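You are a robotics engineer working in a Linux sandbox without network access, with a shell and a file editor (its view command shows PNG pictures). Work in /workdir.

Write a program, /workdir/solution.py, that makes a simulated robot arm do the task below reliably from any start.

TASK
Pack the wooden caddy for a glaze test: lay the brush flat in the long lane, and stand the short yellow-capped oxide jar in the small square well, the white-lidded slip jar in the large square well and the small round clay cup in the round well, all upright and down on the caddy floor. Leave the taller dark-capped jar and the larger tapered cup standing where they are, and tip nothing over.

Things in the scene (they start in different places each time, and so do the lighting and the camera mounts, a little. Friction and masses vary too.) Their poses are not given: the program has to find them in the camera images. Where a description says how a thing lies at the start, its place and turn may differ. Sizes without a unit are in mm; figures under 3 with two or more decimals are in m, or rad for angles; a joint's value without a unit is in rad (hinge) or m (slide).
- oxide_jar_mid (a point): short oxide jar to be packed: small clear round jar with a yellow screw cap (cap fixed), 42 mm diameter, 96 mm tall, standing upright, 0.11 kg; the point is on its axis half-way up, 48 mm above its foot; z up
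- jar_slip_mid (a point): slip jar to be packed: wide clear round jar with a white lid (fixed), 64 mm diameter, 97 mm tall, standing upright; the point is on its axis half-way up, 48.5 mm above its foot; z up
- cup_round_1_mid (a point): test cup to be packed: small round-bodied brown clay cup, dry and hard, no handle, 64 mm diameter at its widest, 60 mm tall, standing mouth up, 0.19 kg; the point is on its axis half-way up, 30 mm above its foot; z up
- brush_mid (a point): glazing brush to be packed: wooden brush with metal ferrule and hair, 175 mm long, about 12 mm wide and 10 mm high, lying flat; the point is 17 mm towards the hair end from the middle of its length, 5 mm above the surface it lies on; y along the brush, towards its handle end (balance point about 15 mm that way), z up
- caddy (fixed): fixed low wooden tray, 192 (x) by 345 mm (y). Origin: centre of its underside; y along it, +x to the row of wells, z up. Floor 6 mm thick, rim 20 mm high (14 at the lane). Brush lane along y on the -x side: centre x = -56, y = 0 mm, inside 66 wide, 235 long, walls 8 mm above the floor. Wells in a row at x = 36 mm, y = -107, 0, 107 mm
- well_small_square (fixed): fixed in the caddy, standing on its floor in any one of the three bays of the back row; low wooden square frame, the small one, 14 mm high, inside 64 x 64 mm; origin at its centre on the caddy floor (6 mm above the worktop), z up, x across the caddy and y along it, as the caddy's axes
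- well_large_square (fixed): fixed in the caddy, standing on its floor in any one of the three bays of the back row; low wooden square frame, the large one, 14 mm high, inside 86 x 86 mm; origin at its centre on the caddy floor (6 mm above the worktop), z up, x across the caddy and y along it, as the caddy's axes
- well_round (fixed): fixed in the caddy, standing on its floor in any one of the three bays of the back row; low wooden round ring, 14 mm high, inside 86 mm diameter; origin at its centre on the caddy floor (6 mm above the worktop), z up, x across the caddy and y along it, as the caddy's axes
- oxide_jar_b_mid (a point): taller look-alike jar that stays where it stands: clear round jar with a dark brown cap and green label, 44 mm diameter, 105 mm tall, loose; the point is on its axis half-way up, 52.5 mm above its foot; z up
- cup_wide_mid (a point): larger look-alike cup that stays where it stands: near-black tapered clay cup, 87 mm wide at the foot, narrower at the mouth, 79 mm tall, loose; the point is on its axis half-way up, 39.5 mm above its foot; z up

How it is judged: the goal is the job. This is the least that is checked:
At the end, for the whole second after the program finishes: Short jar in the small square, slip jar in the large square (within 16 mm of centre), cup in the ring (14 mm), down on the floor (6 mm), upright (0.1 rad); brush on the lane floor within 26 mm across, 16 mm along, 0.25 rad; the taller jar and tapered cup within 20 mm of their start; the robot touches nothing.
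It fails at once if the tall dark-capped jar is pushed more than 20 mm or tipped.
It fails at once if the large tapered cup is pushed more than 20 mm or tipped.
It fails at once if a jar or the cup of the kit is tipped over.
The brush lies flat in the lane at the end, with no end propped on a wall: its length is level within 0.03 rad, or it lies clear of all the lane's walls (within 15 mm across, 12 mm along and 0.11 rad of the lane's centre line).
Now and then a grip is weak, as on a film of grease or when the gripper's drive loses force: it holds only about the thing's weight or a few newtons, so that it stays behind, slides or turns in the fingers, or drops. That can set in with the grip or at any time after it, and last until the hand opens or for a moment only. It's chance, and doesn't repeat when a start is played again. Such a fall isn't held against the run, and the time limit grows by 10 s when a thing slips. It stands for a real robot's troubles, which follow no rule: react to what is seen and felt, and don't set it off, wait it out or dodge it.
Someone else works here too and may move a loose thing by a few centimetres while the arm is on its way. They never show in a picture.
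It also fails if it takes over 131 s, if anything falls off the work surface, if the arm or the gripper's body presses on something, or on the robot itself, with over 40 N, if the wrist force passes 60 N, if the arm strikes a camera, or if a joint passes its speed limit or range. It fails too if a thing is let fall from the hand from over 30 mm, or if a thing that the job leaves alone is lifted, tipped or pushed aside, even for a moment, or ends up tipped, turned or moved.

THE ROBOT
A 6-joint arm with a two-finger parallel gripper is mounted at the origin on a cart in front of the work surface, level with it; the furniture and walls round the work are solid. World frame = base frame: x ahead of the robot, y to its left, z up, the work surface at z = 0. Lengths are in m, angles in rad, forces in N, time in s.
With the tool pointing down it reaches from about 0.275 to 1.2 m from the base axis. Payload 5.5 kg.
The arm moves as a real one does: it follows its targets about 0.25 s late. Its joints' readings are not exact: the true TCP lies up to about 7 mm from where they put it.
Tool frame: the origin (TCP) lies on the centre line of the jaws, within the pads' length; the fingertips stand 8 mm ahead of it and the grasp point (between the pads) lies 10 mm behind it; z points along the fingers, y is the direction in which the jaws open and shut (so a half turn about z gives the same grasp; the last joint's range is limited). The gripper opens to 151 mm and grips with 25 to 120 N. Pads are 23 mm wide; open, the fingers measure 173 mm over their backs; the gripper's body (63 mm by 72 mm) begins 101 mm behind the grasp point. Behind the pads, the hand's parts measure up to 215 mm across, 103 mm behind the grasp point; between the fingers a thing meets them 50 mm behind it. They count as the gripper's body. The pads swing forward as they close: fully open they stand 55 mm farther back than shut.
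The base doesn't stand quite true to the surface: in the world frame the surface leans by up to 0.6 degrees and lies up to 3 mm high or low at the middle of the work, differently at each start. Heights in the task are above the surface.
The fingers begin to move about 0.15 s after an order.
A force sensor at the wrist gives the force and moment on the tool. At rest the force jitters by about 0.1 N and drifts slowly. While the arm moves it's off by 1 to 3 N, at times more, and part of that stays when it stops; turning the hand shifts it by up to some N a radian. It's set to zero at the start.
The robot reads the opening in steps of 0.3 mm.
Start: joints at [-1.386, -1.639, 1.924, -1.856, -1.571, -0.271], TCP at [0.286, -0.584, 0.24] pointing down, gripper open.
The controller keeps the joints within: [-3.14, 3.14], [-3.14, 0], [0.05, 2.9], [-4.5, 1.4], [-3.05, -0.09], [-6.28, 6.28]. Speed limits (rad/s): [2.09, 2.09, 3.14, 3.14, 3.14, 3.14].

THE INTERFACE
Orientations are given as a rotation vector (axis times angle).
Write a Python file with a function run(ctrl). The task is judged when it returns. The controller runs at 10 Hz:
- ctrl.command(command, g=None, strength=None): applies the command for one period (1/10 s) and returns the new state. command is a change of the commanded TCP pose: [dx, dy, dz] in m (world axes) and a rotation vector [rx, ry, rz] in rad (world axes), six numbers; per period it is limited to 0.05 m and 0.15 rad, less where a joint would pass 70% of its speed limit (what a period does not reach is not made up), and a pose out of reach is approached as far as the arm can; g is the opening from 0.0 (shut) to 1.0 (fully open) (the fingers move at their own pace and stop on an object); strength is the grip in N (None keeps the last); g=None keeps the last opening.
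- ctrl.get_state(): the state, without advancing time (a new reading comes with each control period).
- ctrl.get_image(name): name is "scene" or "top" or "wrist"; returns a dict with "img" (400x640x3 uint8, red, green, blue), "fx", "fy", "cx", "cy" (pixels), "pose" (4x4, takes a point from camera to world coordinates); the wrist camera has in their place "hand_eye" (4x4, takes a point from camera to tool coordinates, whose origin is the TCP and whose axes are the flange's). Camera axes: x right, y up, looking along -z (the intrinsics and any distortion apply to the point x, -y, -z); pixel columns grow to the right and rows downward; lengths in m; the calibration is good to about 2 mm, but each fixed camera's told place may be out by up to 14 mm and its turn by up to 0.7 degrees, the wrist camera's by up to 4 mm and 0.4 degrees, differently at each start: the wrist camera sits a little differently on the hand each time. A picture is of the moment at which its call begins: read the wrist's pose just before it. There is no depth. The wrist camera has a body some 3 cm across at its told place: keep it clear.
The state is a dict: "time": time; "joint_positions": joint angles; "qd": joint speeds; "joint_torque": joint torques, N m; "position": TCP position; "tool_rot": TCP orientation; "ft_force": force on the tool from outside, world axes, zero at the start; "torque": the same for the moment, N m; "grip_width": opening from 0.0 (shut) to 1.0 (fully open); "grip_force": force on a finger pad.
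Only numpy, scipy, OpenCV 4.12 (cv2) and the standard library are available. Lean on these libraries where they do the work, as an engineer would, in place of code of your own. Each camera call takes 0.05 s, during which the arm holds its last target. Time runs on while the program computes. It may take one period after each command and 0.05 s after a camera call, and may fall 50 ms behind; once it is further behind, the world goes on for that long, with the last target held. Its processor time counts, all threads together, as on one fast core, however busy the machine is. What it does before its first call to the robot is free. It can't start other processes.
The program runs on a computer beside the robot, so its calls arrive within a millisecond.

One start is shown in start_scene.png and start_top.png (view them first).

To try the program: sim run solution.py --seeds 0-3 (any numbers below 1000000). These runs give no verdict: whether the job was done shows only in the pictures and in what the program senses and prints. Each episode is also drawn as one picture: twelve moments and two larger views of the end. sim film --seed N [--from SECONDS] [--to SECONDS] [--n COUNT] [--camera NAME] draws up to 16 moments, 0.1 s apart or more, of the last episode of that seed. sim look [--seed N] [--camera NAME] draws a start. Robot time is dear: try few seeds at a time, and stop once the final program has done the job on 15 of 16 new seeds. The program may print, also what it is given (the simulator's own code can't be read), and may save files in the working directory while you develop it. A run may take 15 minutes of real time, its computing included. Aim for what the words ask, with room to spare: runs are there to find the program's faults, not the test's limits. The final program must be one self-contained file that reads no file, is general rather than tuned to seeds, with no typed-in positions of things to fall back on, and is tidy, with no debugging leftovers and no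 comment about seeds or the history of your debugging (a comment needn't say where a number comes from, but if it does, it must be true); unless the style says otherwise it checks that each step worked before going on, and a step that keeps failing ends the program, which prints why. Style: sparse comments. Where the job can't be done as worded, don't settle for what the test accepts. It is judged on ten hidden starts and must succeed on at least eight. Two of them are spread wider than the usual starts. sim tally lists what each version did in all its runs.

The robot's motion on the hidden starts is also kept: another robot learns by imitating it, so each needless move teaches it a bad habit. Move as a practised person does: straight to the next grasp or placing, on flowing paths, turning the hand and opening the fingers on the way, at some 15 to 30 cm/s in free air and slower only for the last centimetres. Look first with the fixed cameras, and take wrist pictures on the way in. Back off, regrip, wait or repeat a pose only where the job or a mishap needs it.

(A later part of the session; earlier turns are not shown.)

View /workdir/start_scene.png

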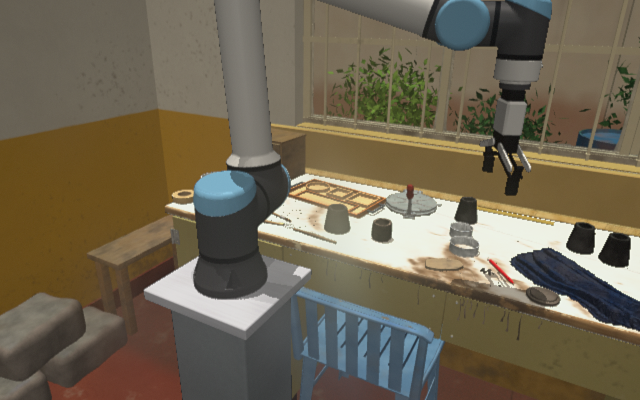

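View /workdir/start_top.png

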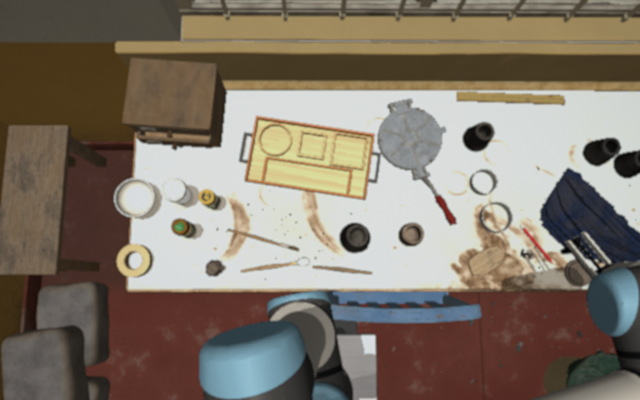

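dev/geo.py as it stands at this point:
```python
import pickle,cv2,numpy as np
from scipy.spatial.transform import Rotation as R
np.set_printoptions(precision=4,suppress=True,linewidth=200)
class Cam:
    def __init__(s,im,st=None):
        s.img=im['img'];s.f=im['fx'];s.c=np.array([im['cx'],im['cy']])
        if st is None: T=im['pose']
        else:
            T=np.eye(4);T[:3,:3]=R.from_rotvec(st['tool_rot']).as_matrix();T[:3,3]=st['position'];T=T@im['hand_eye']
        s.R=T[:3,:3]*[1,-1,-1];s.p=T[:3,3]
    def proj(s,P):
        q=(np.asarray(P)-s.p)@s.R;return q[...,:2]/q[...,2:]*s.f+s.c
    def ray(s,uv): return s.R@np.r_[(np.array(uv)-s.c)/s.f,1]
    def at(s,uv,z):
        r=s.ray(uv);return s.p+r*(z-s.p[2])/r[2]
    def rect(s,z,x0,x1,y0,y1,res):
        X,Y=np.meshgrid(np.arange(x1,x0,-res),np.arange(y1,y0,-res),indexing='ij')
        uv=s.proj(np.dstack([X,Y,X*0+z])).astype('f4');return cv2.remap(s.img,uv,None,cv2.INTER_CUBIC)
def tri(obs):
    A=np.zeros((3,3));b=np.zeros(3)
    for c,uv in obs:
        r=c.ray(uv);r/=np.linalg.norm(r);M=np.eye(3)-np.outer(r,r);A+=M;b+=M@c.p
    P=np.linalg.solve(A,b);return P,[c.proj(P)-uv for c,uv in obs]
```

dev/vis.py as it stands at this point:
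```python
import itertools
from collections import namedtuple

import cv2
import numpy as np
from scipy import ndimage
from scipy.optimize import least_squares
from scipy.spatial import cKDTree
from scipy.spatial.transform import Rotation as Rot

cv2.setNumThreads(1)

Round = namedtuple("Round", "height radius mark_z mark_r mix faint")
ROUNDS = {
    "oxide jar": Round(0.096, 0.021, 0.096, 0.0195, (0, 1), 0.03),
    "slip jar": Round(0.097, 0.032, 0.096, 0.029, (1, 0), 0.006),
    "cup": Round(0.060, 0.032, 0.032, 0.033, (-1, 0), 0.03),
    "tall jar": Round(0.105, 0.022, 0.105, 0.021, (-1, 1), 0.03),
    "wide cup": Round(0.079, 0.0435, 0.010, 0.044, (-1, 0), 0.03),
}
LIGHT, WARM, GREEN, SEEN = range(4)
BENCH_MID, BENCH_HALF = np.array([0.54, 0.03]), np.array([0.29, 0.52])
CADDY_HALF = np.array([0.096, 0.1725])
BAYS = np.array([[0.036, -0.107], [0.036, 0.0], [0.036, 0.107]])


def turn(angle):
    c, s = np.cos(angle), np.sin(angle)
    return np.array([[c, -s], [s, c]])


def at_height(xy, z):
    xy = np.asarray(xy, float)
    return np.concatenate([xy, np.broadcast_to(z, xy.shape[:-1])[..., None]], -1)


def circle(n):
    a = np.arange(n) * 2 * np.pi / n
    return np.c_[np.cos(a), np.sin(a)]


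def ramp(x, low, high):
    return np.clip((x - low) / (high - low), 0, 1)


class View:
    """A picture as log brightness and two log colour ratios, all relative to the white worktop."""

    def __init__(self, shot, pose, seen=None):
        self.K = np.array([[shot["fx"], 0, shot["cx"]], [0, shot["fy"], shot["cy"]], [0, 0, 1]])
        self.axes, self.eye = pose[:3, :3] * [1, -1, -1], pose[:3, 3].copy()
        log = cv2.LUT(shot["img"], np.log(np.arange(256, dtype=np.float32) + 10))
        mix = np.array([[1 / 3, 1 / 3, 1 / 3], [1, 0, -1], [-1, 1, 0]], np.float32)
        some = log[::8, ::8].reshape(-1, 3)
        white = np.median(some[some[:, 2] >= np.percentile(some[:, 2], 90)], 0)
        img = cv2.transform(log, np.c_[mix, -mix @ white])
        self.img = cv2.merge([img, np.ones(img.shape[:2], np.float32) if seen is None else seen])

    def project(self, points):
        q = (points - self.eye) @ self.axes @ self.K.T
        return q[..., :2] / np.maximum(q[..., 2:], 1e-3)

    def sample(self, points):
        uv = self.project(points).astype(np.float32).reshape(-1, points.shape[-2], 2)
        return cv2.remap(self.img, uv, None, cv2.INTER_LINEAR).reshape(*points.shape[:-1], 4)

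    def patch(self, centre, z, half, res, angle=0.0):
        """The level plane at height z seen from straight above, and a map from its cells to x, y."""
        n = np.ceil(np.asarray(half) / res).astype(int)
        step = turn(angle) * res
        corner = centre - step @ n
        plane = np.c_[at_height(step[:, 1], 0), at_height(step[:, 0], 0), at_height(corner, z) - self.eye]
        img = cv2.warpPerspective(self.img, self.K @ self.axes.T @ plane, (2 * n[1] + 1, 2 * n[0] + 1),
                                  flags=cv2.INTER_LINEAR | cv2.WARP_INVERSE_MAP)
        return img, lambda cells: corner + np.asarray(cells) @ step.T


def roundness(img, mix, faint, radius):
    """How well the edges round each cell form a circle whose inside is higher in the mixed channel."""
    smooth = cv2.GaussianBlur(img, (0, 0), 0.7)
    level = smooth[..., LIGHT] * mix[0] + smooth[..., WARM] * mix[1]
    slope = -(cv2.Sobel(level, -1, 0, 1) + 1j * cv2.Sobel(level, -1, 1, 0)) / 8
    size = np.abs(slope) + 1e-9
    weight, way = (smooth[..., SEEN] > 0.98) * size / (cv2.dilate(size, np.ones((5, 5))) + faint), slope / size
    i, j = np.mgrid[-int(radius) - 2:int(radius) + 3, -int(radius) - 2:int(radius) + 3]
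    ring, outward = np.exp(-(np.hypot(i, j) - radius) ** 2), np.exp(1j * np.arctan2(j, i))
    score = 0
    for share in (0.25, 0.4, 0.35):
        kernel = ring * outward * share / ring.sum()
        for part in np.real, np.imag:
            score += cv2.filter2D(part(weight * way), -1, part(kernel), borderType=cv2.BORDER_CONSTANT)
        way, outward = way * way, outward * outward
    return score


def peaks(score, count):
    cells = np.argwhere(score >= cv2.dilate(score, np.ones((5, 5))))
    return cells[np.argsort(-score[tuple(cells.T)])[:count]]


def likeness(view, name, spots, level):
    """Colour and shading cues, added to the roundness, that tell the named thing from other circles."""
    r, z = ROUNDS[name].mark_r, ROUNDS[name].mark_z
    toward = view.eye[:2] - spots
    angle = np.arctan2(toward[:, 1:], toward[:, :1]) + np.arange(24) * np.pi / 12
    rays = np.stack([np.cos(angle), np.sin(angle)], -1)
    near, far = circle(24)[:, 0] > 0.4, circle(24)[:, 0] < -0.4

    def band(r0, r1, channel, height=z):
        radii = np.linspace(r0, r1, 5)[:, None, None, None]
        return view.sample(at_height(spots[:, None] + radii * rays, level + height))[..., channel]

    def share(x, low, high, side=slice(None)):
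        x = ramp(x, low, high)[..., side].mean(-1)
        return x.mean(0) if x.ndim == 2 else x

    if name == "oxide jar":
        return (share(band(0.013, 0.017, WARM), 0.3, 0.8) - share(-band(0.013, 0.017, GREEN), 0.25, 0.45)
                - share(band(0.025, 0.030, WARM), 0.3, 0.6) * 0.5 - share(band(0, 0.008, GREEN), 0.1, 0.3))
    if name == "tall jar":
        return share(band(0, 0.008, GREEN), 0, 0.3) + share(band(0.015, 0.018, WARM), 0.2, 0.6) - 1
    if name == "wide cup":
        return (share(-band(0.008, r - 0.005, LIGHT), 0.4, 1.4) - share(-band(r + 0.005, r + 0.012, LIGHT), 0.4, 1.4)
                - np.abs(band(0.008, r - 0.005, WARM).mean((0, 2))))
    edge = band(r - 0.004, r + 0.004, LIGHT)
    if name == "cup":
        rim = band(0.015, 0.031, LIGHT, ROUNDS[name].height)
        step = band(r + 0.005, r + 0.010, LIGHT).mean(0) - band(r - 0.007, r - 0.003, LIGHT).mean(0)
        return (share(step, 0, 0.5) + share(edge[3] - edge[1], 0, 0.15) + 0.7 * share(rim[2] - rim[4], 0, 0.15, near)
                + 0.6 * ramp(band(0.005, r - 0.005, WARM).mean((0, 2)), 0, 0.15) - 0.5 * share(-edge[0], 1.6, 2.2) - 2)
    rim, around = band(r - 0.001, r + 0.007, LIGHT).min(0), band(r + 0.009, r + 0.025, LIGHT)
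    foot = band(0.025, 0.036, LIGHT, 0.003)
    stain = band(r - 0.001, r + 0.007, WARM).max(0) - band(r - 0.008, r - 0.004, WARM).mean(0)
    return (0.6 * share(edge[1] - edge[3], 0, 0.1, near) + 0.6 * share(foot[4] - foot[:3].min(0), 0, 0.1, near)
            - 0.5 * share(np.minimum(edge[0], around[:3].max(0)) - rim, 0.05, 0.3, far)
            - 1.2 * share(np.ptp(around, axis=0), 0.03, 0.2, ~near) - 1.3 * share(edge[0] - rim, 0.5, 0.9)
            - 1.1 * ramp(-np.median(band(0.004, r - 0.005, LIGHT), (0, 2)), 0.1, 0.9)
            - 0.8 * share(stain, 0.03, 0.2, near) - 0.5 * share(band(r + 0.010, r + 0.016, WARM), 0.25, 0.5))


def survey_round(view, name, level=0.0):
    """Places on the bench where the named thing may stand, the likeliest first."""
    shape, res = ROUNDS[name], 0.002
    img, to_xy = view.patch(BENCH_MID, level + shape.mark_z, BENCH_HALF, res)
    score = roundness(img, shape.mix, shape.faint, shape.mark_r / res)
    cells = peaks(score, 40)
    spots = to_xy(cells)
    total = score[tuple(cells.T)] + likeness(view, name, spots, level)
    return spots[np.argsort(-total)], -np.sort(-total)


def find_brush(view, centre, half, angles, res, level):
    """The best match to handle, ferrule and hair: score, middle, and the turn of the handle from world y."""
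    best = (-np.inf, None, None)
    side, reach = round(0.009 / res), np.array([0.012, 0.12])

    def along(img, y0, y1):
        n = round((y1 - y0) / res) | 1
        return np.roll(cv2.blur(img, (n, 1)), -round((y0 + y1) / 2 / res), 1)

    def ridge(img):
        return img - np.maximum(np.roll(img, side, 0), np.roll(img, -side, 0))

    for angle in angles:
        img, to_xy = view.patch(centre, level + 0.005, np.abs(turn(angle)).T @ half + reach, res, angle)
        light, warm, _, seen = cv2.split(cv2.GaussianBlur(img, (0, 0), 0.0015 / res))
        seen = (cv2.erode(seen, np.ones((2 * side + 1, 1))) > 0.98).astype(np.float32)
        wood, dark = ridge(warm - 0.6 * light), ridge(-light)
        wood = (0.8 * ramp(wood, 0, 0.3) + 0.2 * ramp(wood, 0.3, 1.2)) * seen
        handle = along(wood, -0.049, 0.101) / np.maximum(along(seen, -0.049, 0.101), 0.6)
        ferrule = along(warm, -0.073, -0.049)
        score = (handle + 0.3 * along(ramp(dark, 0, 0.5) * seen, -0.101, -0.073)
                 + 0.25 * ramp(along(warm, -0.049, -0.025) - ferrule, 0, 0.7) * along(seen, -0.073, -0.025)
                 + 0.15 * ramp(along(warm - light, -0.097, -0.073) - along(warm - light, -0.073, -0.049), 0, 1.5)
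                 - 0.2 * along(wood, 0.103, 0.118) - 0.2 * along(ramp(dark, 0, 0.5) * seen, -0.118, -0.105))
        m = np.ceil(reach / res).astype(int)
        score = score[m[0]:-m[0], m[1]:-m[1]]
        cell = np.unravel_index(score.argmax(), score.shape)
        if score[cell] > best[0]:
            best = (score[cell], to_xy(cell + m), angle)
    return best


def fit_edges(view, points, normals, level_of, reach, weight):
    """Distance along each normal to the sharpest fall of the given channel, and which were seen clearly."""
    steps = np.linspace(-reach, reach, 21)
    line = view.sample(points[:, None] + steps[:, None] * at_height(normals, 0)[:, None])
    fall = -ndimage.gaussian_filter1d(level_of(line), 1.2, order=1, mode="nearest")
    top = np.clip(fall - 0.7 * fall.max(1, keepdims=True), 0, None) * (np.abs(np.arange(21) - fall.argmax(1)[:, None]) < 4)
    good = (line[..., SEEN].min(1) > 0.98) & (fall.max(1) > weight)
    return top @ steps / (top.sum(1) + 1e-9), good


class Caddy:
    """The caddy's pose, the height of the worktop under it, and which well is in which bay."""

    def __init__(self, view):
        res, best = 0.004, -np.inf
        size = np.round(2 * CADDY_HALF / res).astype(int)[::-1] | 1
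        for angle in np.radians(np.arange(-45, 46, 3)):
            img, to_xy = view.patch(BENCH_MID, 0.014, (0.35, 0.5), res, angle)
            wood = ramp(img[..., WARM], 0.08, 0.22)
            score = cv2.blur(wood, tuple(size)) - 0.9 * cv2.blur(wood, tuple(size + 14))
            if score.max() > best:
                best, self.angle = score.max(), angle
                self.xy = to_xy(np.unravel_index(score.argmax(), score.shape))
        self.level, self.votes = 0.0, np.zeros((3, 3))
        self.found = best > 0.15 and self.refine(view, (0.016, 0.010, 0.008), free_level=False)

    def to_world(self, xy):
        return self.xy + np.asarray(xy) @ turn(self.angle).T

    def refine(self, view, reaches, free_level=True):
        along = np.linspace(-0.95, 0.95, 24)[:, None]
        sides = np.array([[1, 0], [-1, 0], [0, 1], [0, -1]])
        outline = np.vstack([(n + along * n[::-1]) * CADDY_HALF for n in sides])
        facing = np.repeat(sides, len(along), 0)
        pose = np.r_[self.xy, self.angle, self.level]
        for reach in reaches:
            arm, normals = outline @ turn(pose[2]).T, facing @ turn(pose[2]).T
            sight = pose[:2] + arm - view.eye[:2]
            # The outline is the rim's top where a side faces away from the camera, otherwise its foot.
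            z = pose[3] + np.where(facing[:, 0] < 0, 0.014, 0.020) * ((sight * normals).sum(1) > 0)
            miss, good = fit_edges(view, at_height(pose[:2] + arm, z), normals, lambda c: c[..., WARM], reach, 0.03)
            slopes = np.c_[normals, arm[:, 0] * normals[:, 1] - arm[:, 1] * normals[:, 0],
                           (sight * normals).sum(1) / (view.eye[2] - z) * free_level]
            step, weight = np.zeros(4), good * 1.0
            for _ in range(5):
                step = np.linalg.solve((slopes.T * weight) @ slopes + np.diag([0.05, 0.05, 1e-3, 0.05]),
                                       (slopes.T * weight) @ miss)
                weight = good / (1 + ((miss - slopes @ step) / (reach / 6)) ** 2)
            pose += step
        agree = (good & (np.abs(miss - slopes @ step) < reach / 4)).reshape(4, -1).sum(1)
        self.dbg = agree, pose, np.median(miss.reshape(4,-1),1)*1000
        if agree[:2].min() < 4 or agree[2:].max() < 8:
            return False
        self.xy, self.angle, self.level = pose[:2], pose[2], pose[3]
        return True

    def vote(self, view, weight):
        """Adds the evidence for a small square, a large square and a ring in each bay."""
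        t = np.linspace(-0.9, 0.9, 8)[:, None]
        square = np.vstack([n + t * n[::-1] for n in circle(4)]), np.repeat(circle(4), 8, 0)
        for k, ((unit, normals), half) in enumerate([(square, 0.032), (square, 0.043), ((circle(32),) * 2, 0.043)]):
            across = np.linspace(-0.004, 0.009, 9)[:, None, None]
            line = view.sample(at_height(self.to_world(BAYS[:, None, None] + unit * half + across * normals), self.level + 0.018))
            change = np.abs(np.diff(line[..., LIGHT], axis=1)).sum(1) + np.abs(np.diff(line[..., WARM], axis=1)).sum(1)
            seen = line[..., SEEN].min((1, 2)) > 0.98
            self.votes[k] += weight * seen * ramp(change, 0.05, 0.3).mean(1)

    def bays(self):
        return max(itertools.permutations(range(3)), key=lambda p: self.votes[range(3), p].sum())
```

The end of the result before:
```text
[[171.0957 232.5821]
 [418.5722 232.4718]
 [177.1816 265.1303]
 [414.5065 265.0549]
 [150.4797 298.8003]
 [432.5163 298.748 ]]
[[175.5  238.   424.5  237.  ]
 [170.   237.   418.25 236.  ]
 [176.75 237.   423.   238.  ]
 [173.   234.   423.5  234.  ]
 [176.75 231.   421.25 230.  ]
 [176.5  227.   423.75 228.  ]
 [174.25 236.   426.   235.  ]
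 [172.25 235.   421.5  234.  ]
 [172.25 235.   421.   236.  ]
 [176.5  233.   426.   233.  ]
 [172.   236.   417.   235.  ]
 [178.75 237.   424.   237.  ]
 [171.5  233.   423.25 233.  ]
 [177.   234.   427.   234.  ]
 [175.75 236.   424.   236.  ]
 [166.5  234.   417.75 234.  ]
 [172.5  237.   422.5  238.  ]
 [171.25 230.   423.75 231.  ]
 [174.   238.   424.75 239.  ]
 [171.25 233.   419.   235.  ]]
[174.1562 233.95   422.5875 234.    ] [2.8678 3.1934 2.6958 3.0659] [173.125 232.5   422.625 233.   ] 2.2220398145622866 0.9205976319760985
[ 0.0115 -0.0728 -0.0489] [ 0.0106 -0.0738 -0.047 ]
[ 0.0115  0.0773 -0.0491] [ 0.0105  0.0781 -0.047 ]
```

```bash
cd /workdir/dev; python3 - <<'E'
s=open('vis.py').read()
s=s.replace("            slopes = np.c_","            miss = miss + view.bleed\n            slopes = np.c_")
s=s.replace("pose, seen=None):\n","pose, seen=None, bleed=0.003):\n        self.bleed = bleed\n")
open('vis.py','w').write(s)
E
cat vis.py > touch.py; cat >> touch.py <<'E'

import pickle
def run(ctrl):
    s=ctrl.get_state()
    d={'top':ctrl.get_image('top'),'w':[],'log':[]}
    M=Rot.from_rotvec(s['tool_rot']).as_matrix()
    c=np.r_[s['position'],np.arctan2(M[1,0],M[0,0])]
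    def shot():
        s=ctrl.get_state(); d['w'].append((s,ctrl.get_image('wrist')))
    shot()
    v=View(d['top'],d['top']['pose']);cad=Caddy(v);P={n:survey_round(v,n)[0][0] for n in ('oxide jar','slip jar','cup')}
    b=find_brush(v,np.array([.42,.05]),np.array([.14,.25]),np.radians(np.arange(-60,60,3)),.0025,0)
    def step(q,g):
        nonlocal c
        e=q-c;c=q.copy();s=ctrl.command([*e[:3],0,0,e[3]],g=g); d['log'].append((c.copy(),g,s));return s
    def go(p,g,every=3,v=0.27,wait=2):
        p=np.array(p);a=c.copy();n=max(5,int(np.linalg.norm((p-a)[:3])/v*10*1.3),int(abs(p[3]-a[3])*15))
        for i in range(1,n+wait+1):
            u=min(1,i/n);u=u*u*(3-2*u);step(a+(p-a)*u,g)
            if i%every==0: shot()
    h=-np.pi/2
    go([.36,-.2,.24,h],.6,wait=0)
    go([*b[1],.15,h+b[2]],.2,wait=0);go([*b[1],.05,h+b[2]],.2);go([*b[1],.15,h],.2,every=99,wait=0)
    for n in sorted(P,key=lambda n:P[n][1]):
        if P[n][1]<-.25 and P[n][0]>.38: continue
        go([*P[n],.15,h],.45 if n=='oxide jar' else .6,wait=0);go([*P[n],.125,h],None,every=4)
    L=cad.to_world([-.056,0]);go([*L,.14,h],.2,wait=0);go([*L,.035,h],.2,wait=4);shot()
    f0=ctrl.get_state()['ft_force'].copy();k=len(d['log'])
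    for i in range(50):
        s=step(c-[0,0,.001,0],.2)
        if s['ft_force'][2]-f0[2]>3: break
    z=s['position'][2]
    for i in range(5): step(np.r_[c[:2],z+.001,c[3]],.2)
    for c_,g,s in d['log'][-10:]: print(c_[2].round(4),s['position'][2].round(4),(s['ft_force']-f0).round(1))
    print('noise',np.std([s['ft_force'] for _,_,s in d['log'][k:-8]],0))
    d['touch']=z
    pickle.dump(d,open('/workdir/data/touch_%d.pkl'%(d['top']['img'].sum()%9973),'wb'))
E
cd ..; sim run dev/touch.py --seeds 20,71,8,45; ls data
```

```text
seed 20: ran (19.29 s, 0.24 s of it while the program computed)
  peaks (forces smoothed over 0.04 s; joint_speed as a share of its limit): {'wrist_N': 38.6, 'joint_speed': 0.39}; upsets: ['oxide_jar was moved 26 mm at 4.5 s']
  printed:
    0.019 0.0214 [ 0.1  0.1 -0.4]
    0.018 0.0204 [ 0.3 -0.3 -0.1]
    0.017 0.0194 [ 0.1 -0.5  0. ]
    0.016 0.0184 [ 0.2 -0.5 -0.1]
    0.015 0.0177 [-7.4  2.2 19.6]
    0.0187 0.0175 [-16.7   4.8  37.5]
    0.0187 0.0177 [-10.    2.4  19.3]
    0.0187 0.0179 [-2.   0.2  2.5]
    0.0187 0.0182 [ 0.4 -0.3 -0.4]
    0.0187 0.0184 [ 0.2 -0.2 -0.3]
    noise [0.20849265 0.26470575 0.21909858]
seed 71: ran (18.11 s, 0.26 s of it while the program computed)
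  peaks (forces smoothed over 0.04 s; joint_speed as a share of its limit): {'wrist_N': 55.29, 'joint_speed': 0.35}; upsets: ['oxide_jar was moved 26 mm at 4.7 s']
  printed:
    0.023 0.0254 [-0.9  0.  -0.4]
    0.022 0.0244 [-0.9 -0.5 -0.2]
    0.021 0.0234 [-0.6 -0.8 -0.8]
    0.02 0.0224 [-0.3 -0.1 -0.5]
    0.019 0.0218 [-12.9   3.7  32.1]
    0.0228 0.0217 [-23.3   6.4  53.6]
    0.0228 0.0219 [-13.3   3.   25.8]
    0.0228 0.022 [-2.9  0.2  3.5]
    0.0228 0.0223 [-0.6 -0.3 -0.4]
    0.0228 0.0225 [-0.5 -0.2 -0.2]
    noise [0.2385981  0.20414732 0.26609958]
seed 8: stopped at 17.32 s: the force at the wrist passed 60 N (17.32 s, 0.26 s of it while the program computed)
  peaks (forces smoothed over 0.04 s; joint_speed as a share of its limit): {'wrist_N': 61.81, 'joint_speed': 0.33}; upsets: ['oxide_jar was moved 16 mm at 6.0 s']
seed 45: ran (18.13 s, 0.28 s of it while the program computed)
  peaks (forces smoothed over 0.04 s; joint_speed as a share of its limit): {'wrist_N': 16.78, 'joint_speed': 0.34}
  printed:
    0.028 0.0304 [ 0.  -0.3  0.3]
    0.027 0.0294 [ 0.3 -0.3 -0.2]
    0.026 0.0284 [ 0.5 -0.2  0.2]
    0.025 0.0274 [ 0.6 -0.3  0.3]
    0.024 0.0265 [-1.   0.2  6. ]
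    0.0275 0.026 [-6.6  1.2 17.1]
    0.0275 0.0263 [-3.9  0.4  9.3]
    0.0275 0.0267 [-0.9 -0.3  1.6]
    0.0275 0.027 [-0.2 -0.4  0.2]
    0.0275 0.0272 [-0.  -0.4  0.1]
    noise [0.14860879 0.17684536 0.1444215 ]
seed 8 drawn, picture: /workdir/pics/film_10_8.png
seed 20 drawn, picture: /workdir/pics/film_10_20.png
seed 45 drawn, picture: /workdir/pics/film_10_45.png
seed 71 drawn, picture: /workdir/pics/film_10_71.png
4 run
a.png
b.png
cand.pkl
cap00.pkl
cap01.pkl
fly_485832.pkl
lb.pkl
lb2.pkl
looks
m0.png
m1.png
o0.png
o1.png
top0.png
top1.png
tops.pkl
touch_1580.pkl
touch_2262.pkl
touch_5550.pkl
w.png
wl
```

```bash
cd /workdir/dev; cat > t13.py <<'E'
from geo import *
import glob
rows=[]
for f in sorted(glob.glob('../data/touch_*.pkl')):
    d=pickle.load(open(f,'rb'));W=d['w'];print(f,d['touch'],len(W))
    idx=[i for i in range(1,len(W)-1) if W[i][0]['position'][2]<.14 and W[i][0]['position'][2]<W[i+1][0]['position'][2] and W[i][0]['position'][2]<W[i-1][0]['position'][2]]
    idx=(idx+[len(W)-1]*5)[:5]
    rows.append(np.hstack([cv2.resize(W[i][1]['img'][30:330,180:430,::-1],None,fx=1.55,fy=1.55,interpolation=cv2.INTER_CUBIC) for i in idx]))
cv2.imwrite('../data/a.png',np.vstack(rows))
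E
python3 t13.py
```

View /workdir/data/a.png

```text
../data/touch_1580.pkl 0.021773641605052976 36
../data/touch_2262.pkl 0.0264526548621333 38
../data/touch_5550.pkl 0.017701068978651882 38
```

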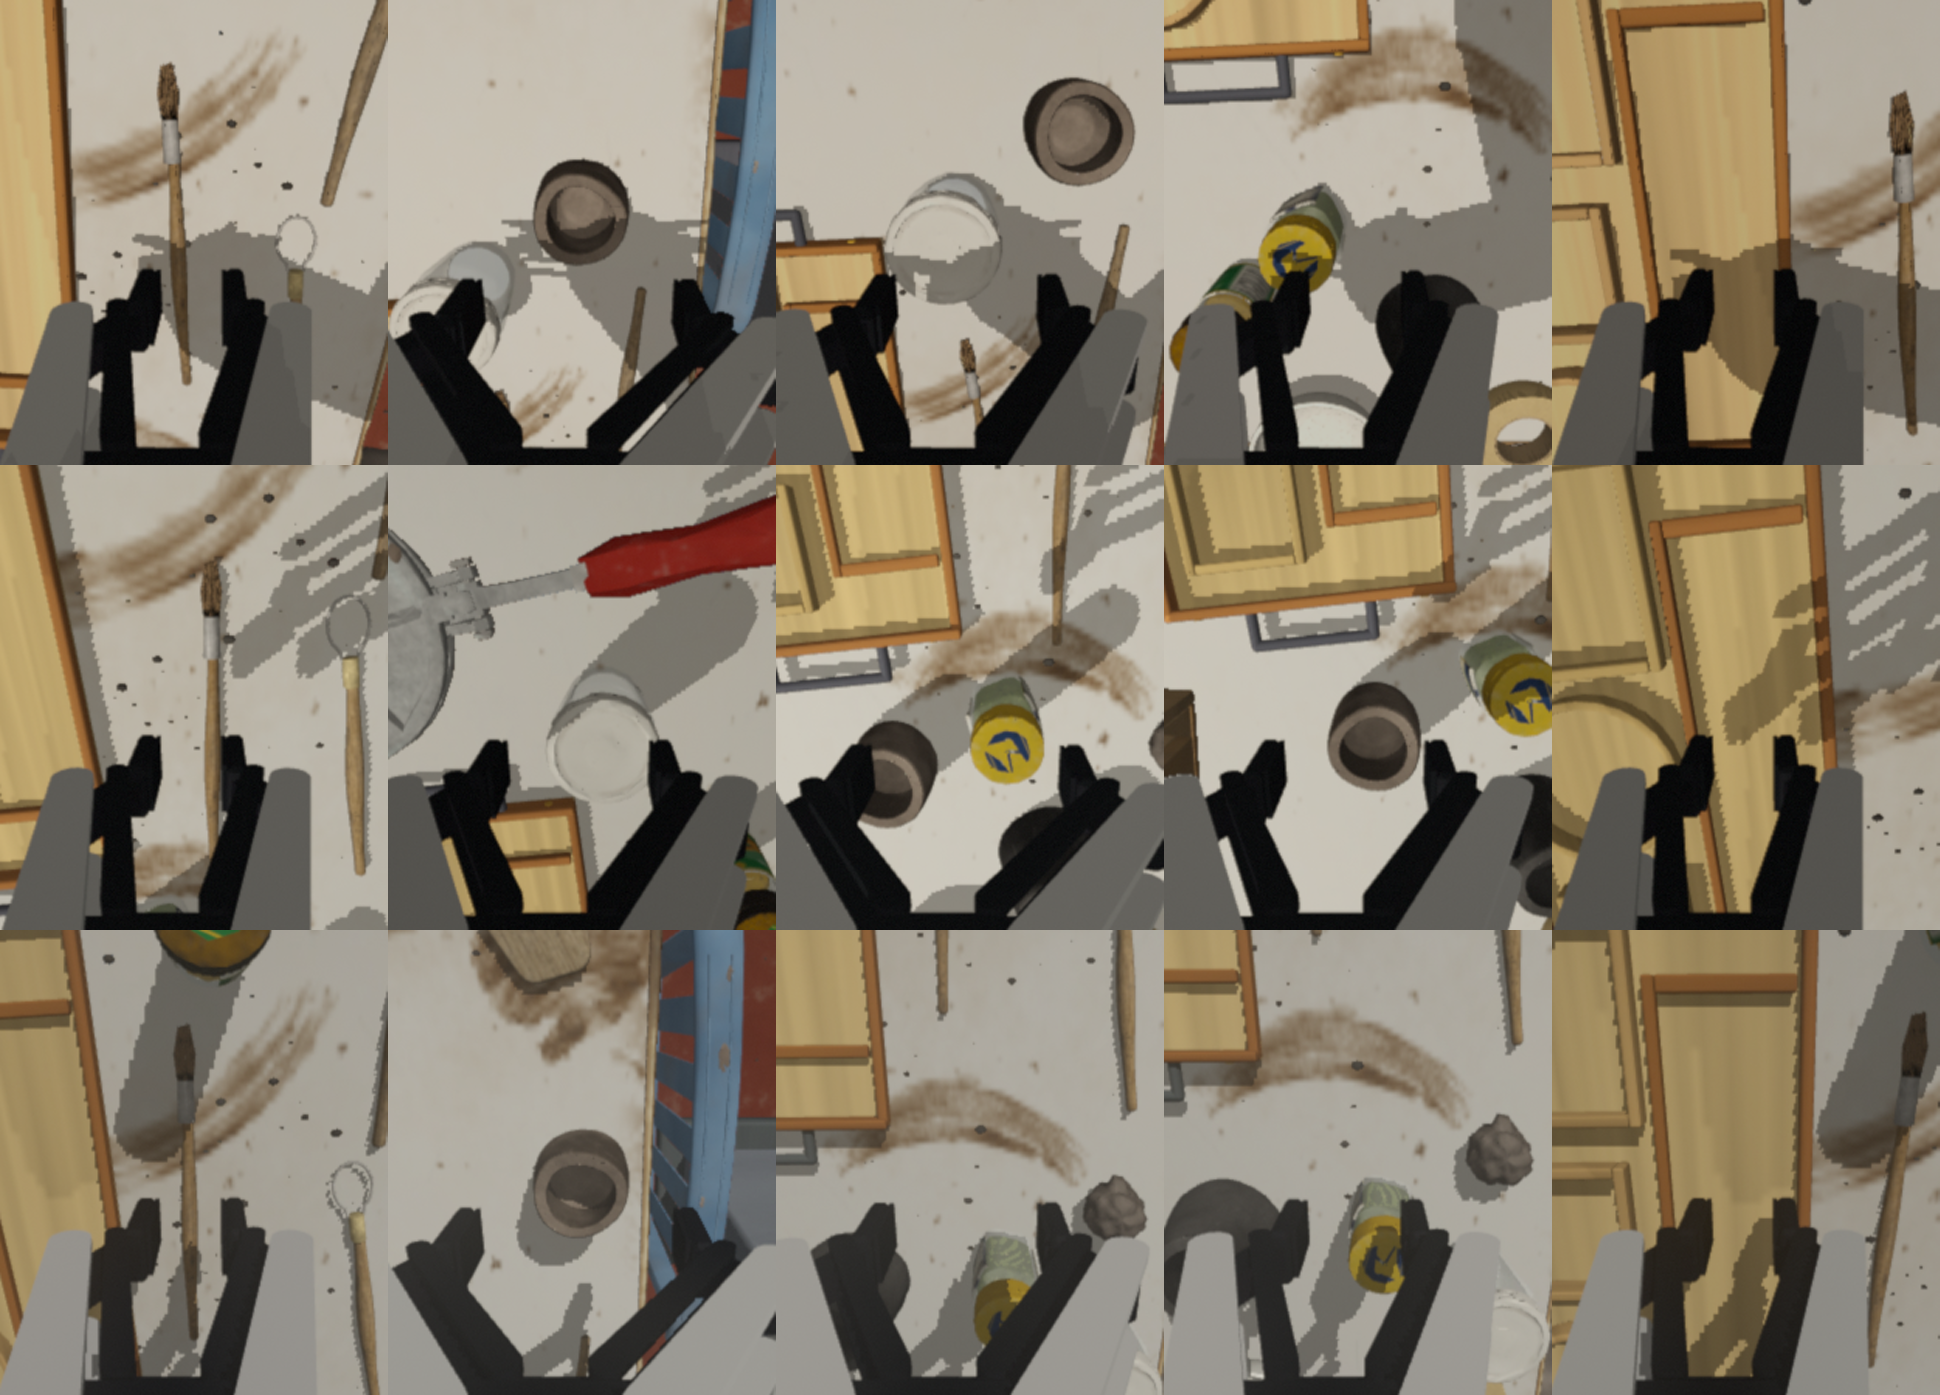

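```bash
cd /workdir/dev; cat >> vis.py <<'E'


FULL_OPENING = 0.151


def tip_reach(width):
    """How far the fingertips stand ahead of the TCP; they swing back on 80 mm links."""
    return 0.008 - 0.08 + np.sqrt(0.08 ** 2 - (width / 2 + 0.0005) ** 2)


def calibrate_wrist(shot, width):
    """The wrist camera's pose on the hand, shifted so that the fingertips appear where they are."""
    view = View(shot, shot["hand_eye"])
    tips = np.array([[0.0115, side * width / 2, tip_reach(width) - 0.001] for side in (-1, 1)])
    red = cv2.GaussianBlur(shot["img"][..., 0].astype(np.float32), (0, 0), 1)
    across, down = cv2.Sobel(red, -1, 1, 0), cv2.Sobel(red, -1, 0, 1)
    shifts = np.mgrid[-12:12.1:0.25, -12:12.1:0.25].reshape(2, -1).T
    t, seen = np.linspace(0, 1, 12)[:, None], []
    for side, corner in zip((-1, 1), view.project(tips)):
        at = corner + shifts[:, None]
        end, face = at + [side, 0] * (3 + 11 * t), at + [-0.4 * side, 3] + t * [-3.5 * side, 24]
        fit = (cv2.remap(down, end.astype(np.float32), None, cv2.INTER_CUBIC)
               + side * cv2.remap(across, face.astype(np.float32), None, cv2.INTER_CUBIC))
        seen.append(corner + shifts[fit.sum(1).argmin()])
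    shift = least_squares(lambda d: (view.project(tips - d) - seen).ravel(), np.zeros(3), x_scale=1e-3).x
    hand_eye = shot["hand_eye"].copy()
    if np.linalg.norm(shift) < 0.009:
        hand_eye[:3, 3] += shift
    return hand_eye


def hand_outline(width):
    """Corners, in the tool frame, of convex pieces that cover the hand."""
    tip, gap = tip_reach(width), width / 2

    def box(x, y, z):
        return np.array(list(itertools.product((-x, x), y, z)))

    pad = box(0.0115, (gap, gap + 0.011), (tip, tip - 0.037))
    knuckle = box(0.012, (gap + 0.008, gap + 0.024), (tip - 0.026, tip - 0.04))
    links = np.vstack([box(0.012, (gap + 0.009, gap + 0.02), (tip - 0.04,)), box(0.012, (0.007, 0.03), (-0.115,)),
                       box(0.027, (gap + 0.016, gap + 0.037), (tip - 0.045,)), box(0.03, (0.014, 0.04), (-0.135,))])
    pieces = [np.vstack([pad[::2], knuckle]), pad, links]
    return pieces + [p * [1, -1, 1] for p in pieces] + [box(0.034, (-0.04, 0.04), (-0.108, -0.17))]


def blank(view, pieces):
    seen = np.ones(view.img.shape[:2], np.float32)
    for piece in pieces:
        hull = cv2.convexHull(np.clip(view.project(piece), -2000, 2000).round().astype(np.int32))
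        cv2.fillConvexPoly(seen, hull, 0)
    view.img[..., SEEN] *= cv2.erode(seen, np.ones((3, 3)))
E
cat > wd.py <<'E'
from geo import pickle,Cam
from vis import *
import glob
def pose(s):
    P=np.eye(4);P[:3,:3]=Rot.from_rotvec(s['tool_rot']).as_matrix();P[:3,3]=s['position'];return P
def wview(s,im,he):
    P=pose(s);v=View(im,P@he,bleed=0.0);blank(v,[p@P[:3,:3].T+P[:3,3] for p in hand_outline(s['grip_width']*.151)]);return v
E
cat > t14.py <<'E'
from wd import *
ims=[];L=[]
for f in sorted(glob.glob('../data/touch_*.pkl')):
    d=pickle.load(open(f,'rb'));W=d['w'];he=calibrate_wrist(W[0][1],W[0][0]['grip_width']*.151)
    print(f,(he-W[0][1]['hand_eye'])[:3,3],'touch level',d['touch']-.006-tip_reach(.03))
    tv=View(d['top'],d['top']['pose']);c=Caddy(tv);print(c.xy,c.angle,c.found);P={n:survey_round(tv,n)[0][0] for n in ROUNDS}
    for i,(s,im) in enumerate(W):
        v=wview(s,im,he);ok=c.refine(v,(.03,.014,.008,.006))
        if ok: print(i,s['position'].round(2),c.dbg)
        if i in (0,12,len(W)-8,len(W)-1):
            o=im['img'][...,::-1].copy();cs,_=cv2.findContours((v.img[...,3]<.5).astype('u1'),cv2.RETR_LIST,1);cv2.drawContours(o,cs,-1,(0,255,0));ims.append(o[150:,80:560])
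        p=P['slip jar']
        if v.sample(at_height(p+circle(12)*.04,.096))[:,3].mean()>.8 and np.linalg.norm(s['position'][:2]-p)<.2:
            cc=Cam({**im,'pose':pose(s)@he});o=cc.rect(.096+c.level,p[0]-.06,p[0]+.06,p[1]-.06,p[1]+.06,.0004)[:300,:300,::-1]
            L.append(np.clip((o-np.median(o[130:170,130:170]))*2.5+150,0,255).astype('u1'))
cv2.imwrite('../data/a.png',np.vstack([np.hstack(ims[i*4:i*4+4]) for i in range(3)]))
L=(L+[L[0]*0]*18)[:18];cv2.imwrite('../data/b.png',np.vstack([np.hstack(L[i*6:i*6+6]) for i in range(3)]))
E
python3 t14.py
```

View /workdir/data/a.png

View /workdir/data/b.png

```text
../data/touch_1580.pkl [ 0.0013 -0.0025 -0.0003] touch level 0.009289566787291391
[0.5698 0.0383] 0.03960900886087821 True
8 [ 0.37 -0.14  0.22] (array([19,  4,  0, 22]), array([ 0.5862,  0.0351,  0.0515, -0.004 ]), array([-0.1114, -0.1112, -1.7147, -0.0454]))
9 [ 0.39 -0.05  0.19] (array([24, 11,  2, 23]), array([ 0.5861,  0.0326,  0.0506, -0.0022]), array([-0.0479, -0.0128, -0.0197, -0.0396]))
10 [0.41 0.02 0.16] (array([24, 15,  8,  0]), array([ 0.5861,  0.0322,  0.051 , -0.001 ]), array([-0.033 , -0.3768, -0.0217, -0.7299]))
11 [0.41 0.05 0.14] (array([21, 16, 11,  0]), array([ 0.5859,  0.0323,  0.0499, -0.0007]), array([-0.016 , -0.0555, -0.2519,  0.    ]))
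12 [0.41 0.05 0.07] (array([11, 12, 11,  0]), array([ 0.5864,  0.0324,  0.0492, -0.0002]), array([ 0.    ,  0.0424, -0.1108,  0.    ]))
14 [ 0.4  -0.02  0.15] (array([24, 12,  1, 24]), array([ 0.5862,  0.0324,  0.0505, -0.0012]), array([-0.0336, -0.2891, -0.4468, -0.0498]))
15 [ 0.37 -0.11  0.15] (array([21,  4,  0, 22]), array([ 0.5862,  0.0339,  0.0527, -0.002 ]), array([-0.0595,  0.219 , -2.0878, -0.0795]))
19 [ 0.42 -0.16  0.14] (array([13,  6,  0, 22]), array([ 0.5858,  0.0351,  0.0485, -0.0016]), array([-0.2565, -0.0145,  0.    , -0.0366]))
21 [ 0.43 -0.12  0.13] (array([15,  5,  0, 22]), array([ 0.5857,  0.0344,  0.0489, -0.001 ]), array([-0.3698, -0.4248, -0.137 ,  0.0531]))
22 [ 0.44 -0.05  0.13] (array([19, 13,  0, 24]), array([ 0.5859,  0.0328,  0.0485, -0.0008]), array([-0.1362, -0.1176, -0.6941, -0.0526]))
24 [0.46 0.12 0.14] (array([18, 18, 10,  0]), array([ 0.5857,  0.0332,  0.0463, -0.0005]), array([ 0.    , -0.0195, -0.0597,  0.    ]))
25 [0.47 0.21 0.14] (array([12, 12, 24,  0]), array([ 0.5852,  0.0337,  0.0439, -0.0005]), array([ 0.    ,  0.    , -0.0898,  0.    ]))
26 [0.48 0.28 0.15] (array([ 7,  7, 24,  0]), array([ 0.5848,  0.0341,  0.0433, -0.0005]), array([0.    , 0.    , 0.0424, 0.    ]))
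27 [0.49 0.33 0.14] (array([ 4,  4, 23,  0]), array([ 0.5844,  0.0335,  0.0421, -0.0004]), array([ 0.    ,  0.    , -0.0514,  0.    ]))
28 [0.49 0.32 0.13] (array([ 4,  4, 23,  0]), array([ 0.5845,  0.0336,  0.0424, -0.0001]), array([ 0.    ,  0.    , -0.0018,  0.    ]))
29 [0.49 0.27 0.13] (array([ 7,  7, 24,  0]), array([0.5846, 0.0339, 0.0427, 0.    ]), array([ 0.    ,  0.    , -0.0558,  0.    ]))
30 [0.5  0.19 0.13] (array([13, 13, 24,  0]), array([0.5849, 0.0332, 0.0444, 0.0002]), array([ 0.    ,  0.    , -0.0575,  0.    ]))
../data/touch_2262.pkl [ 0.0023 -0.0023 -0.0012] touch level 0.013968580044371716
[0.6162 0.0309] 0.10822370748252487 True
8 [ 0.37 -0.15  0.22] (array([18,  4,  0, 22]), array([ 0.6101,  0.0428,  0.1048, -0.0026]), array([-0.1421,  0.0361,  0.9962, -0.009 ]))
9 [ 0.4  -0.07  0.2 ] (array([22,  9,  0, 24]), array([ 0.6095,  0.0407,  0.105 , -0.001 ]), array([ 0.0092,  0.1084,  2.8268, -0.0284]))
10 [0.42 0.01 0.18] (array([24, 14,  0, 24]), array([0.6088, 0.0399, 0.105 , 0.001 ]), array([-0.0992, -0.2379,  2.1291,  0.0167]))
12 [0.44 0.09 0.14] (array([21, 15,  8,  0]), array([0.6079, 0.0419, 0.1034, 0.002 ]), array([0.    , 0.    , 0.0117, 0.    ]))
13 [0.44 0.09 0.07] (array([11, 12,  9,  0]), array([0.6085, 0.0422, 0.1029, 0.0026]), array([ 0.    , -0.0141,  0.0498,  0.    ]))
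14 [0.44 0.09 0.14] (array([22, 16,  8,  0]), array([0.6079, 0.0418, 0.1035, 0.0021]), array([-0.0071, -0.0112,  0.2277,  0.    ]))
16 [ 0.47 -0.03  0.15] (array([19, 16,  0, 24]), array([0.6081, 0.0402, 0.1037, 0.0014]), array([-0.0464, -0.0532, -0.9251, -0.0218]))
17 [ 0.49 -0.12  0.15] (array([11,  9,  0, 22]), array([0.6076, 0.042 , 0.1036, 0.0014]), array([-0.0719, -0.0144,  0.2482,  0.0277]))
22 [ 0.51 -0.12  0.13] (array([10,  8,  0, 21]), array([0.6073, 0.0421, 0.1028, 0.0021]), array([-0.1582, -0.0079, -2.0723,  0.0407]))
23 [ 0.5  -0.03  0.14] (array([16, 15,  0, 24]), array([0.6073, 0.0404, 0.1034, 0.0025]), array([-0.0499, -0.04  ,  1.3919, -0.0461]))
25 [0.48 0.15 0.15] (array([18, 17, 10,  0]), array([0.607 , 0.0418, 0.1018, 0.0027]), array([ 0.    ,  0.    , -0.2448,  0.    ]))
26 [0.48 0.21 0.15] (array([13, 12, 24,  0]), array([0.6067, 0.0417, 0.101 , 0.0027]), array([ 0.    ,  0.    , -0.0806,  0.    ]))
27 [0.47 0.24 0.14] (array([11, 10, 24,  0]), array([0.6067, 0.0417, 0.1007, 0.003 ]), array([ 0.    ,  0.    , -0.0792,  0.    ]))
28 [0.48 0.25 0.13] (array([10,  9, 24,  0]), array([0.6063, 0.0417, 0.1004, 0.0032]), array([ 0.    ,  0.    , -0.0564,  0.    ]))
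29 [0.55 0.28 0.14] (array([ 8,  6, 24,  0]), array([0.6054, 0.0418, 0.1017, 0.0037]), array([ 0.    ,  0.    , -0.0821,  0.    ]))
30 [0.55 0.28 0.13] (array([ 8,  7, 24,  0]), array([0.6055, 0.0417, 0.1011, 0.0039]), array([ 0.    ,  0.    , -0.0776,  0.    ]))
31 [0.56 0.22 0.13] (array([12, 11, 24,  0]), array([0.6056, 0.0416, 0.101 , 0.0037]), array([ 0.   ,  0.   , -0.079,  0.   ]))
34 [0.56 0.03 0.12] (array([15, 14,  0, 18]), array([0.6061, 0.0406, 0.1033, 0.0036]), array([-0.0309, -0.0201, -1.1034,  0.0049]))
../data/touch_5550.pkl [-0.0002 -0.0024  0.0015] touch level 0.005216994160890295
[0.588 0.034] 0.0 False
9 [ 0.41 -0.07  0.19] (array([19,  8,  0, 24]), array([0.5946, 0.0472, 0.0086, 0.004 ]), array([-0.0464, -0.0508,  0.35  , -0.0168]))
10 [0.44 0.   0.16] (array([21, 12,  0, 24]), array([0.5945, 0.0466, 0.0069, 0.0042]), array([-0.0311, -0.076 , -0.1866, -0.012 ]))
11 [0.45 0.03 0.14] (array([22, 13,  0, 24]), array([0.5942, 0.0466, 0.0066, 0.0044]), array([-0.0297, -0.0002, -0.3775, -0.033 ]))
12 [0.45 0.03 0.07] (array([17, 11,  0, 11]), array([0.5937, 0.0463, 0.0082, 0.0057]), array([-0.0251, -0.0344, -0.5288, -0.2752]))
13 [0.44 0.02 0.14] (array([24, 13,  0, 24]), array([0.5943, 0.0466, 0.0069, 0.0044]), array([-0.0278,  0.002 ,  0.4779, -0.0391]))
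14 [ 0.43 -0.02  0.15] (array([22, 15,  0, 24]), array([0.5944, 0.0465, 0.0074, 0.0045]), array([-0.0318,  0.001 ,  0.1823, -0.0183]))
15 [ 0.4  -0.09  0.15] (array([19,  6,  0, 22]), array([0.5943, 0.0474, 0.0093, 0.0046]), array([-0.0522,  0.0653, -0.6318,  0.0195]))
23 [ 0.38 -0.05  0.14] (array([22,  9,  0, 24]), array([0.5944, 0.0465, 0.0094, 0.0049]), array([ 0.0274, -0.0129, -0.4093, -0.0323]))
24 [0.4  0.04 0.14] (array([21, 15,  8,  0]), array([0.5944, 0.0469, 0.0081, 0.005 ]), array([-0.0084,  0.036 , -0.3359,  0.4195]))
25 [0.42 0.13 0.15] (array([18, 16,  9,  0]), array([0.5946, 0.0476, 0.0065, 0.0043]), array([ 0.    ,  0.    , -0.3016,  0.    ]))
26 [0.43 0.19 0.15] (array([14, 14, 24,  0]), array([0.5946, 0.0476, 0.0071, 0.004 ]), array([ 0.    ,  0.    , -0.0397,  0.    ]))
27 [0.44 0.23 0.14] (array([11, 11, 24,  0]), array([0.5943, 0.0476, 0.0067, 0.004 ]), array([ 0.   ,  0.   , -0.006,  0.   ]))
28 [0.44 0.24 0.13] (array([10, 10, 24,  0]), array([0.5942, 0.0476, 0.0067, 0.0043]), array([ 0.    ,  0.    , -0.0251,  0.    ]))
29 [0.43 0.29 0.14] (array([ 7,  7, 24,  0]), array([0.5941, 0.0479, 0.0054, 0.0038]), array([ 0.    ,  0.    , -0.0343,  0.    ]))
30 [0.43 0.29 0.13] (array([ 7,  7, 24,  0]), array([0.5941, 0.0478, 0.0057, 0.0041]), array([ 0.    ,  0.    , -0.0518,  0.    ]))
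31 [0.45 0.24 0.13] (array([10, 11, 24,  0]), array([0.5942, 0.0475, 0.0068, 0.0041]), array([ 0.    ,  0.    , -0.0032,  0.    ]))
32 [0.48 0.16 0.13] (array([16, 16, 10,  0]), array([0.5939, 0.0476, 0.0062, 0.0042]), array([ 0.    ,  0.    , -0.2777,  0.    ]))
```

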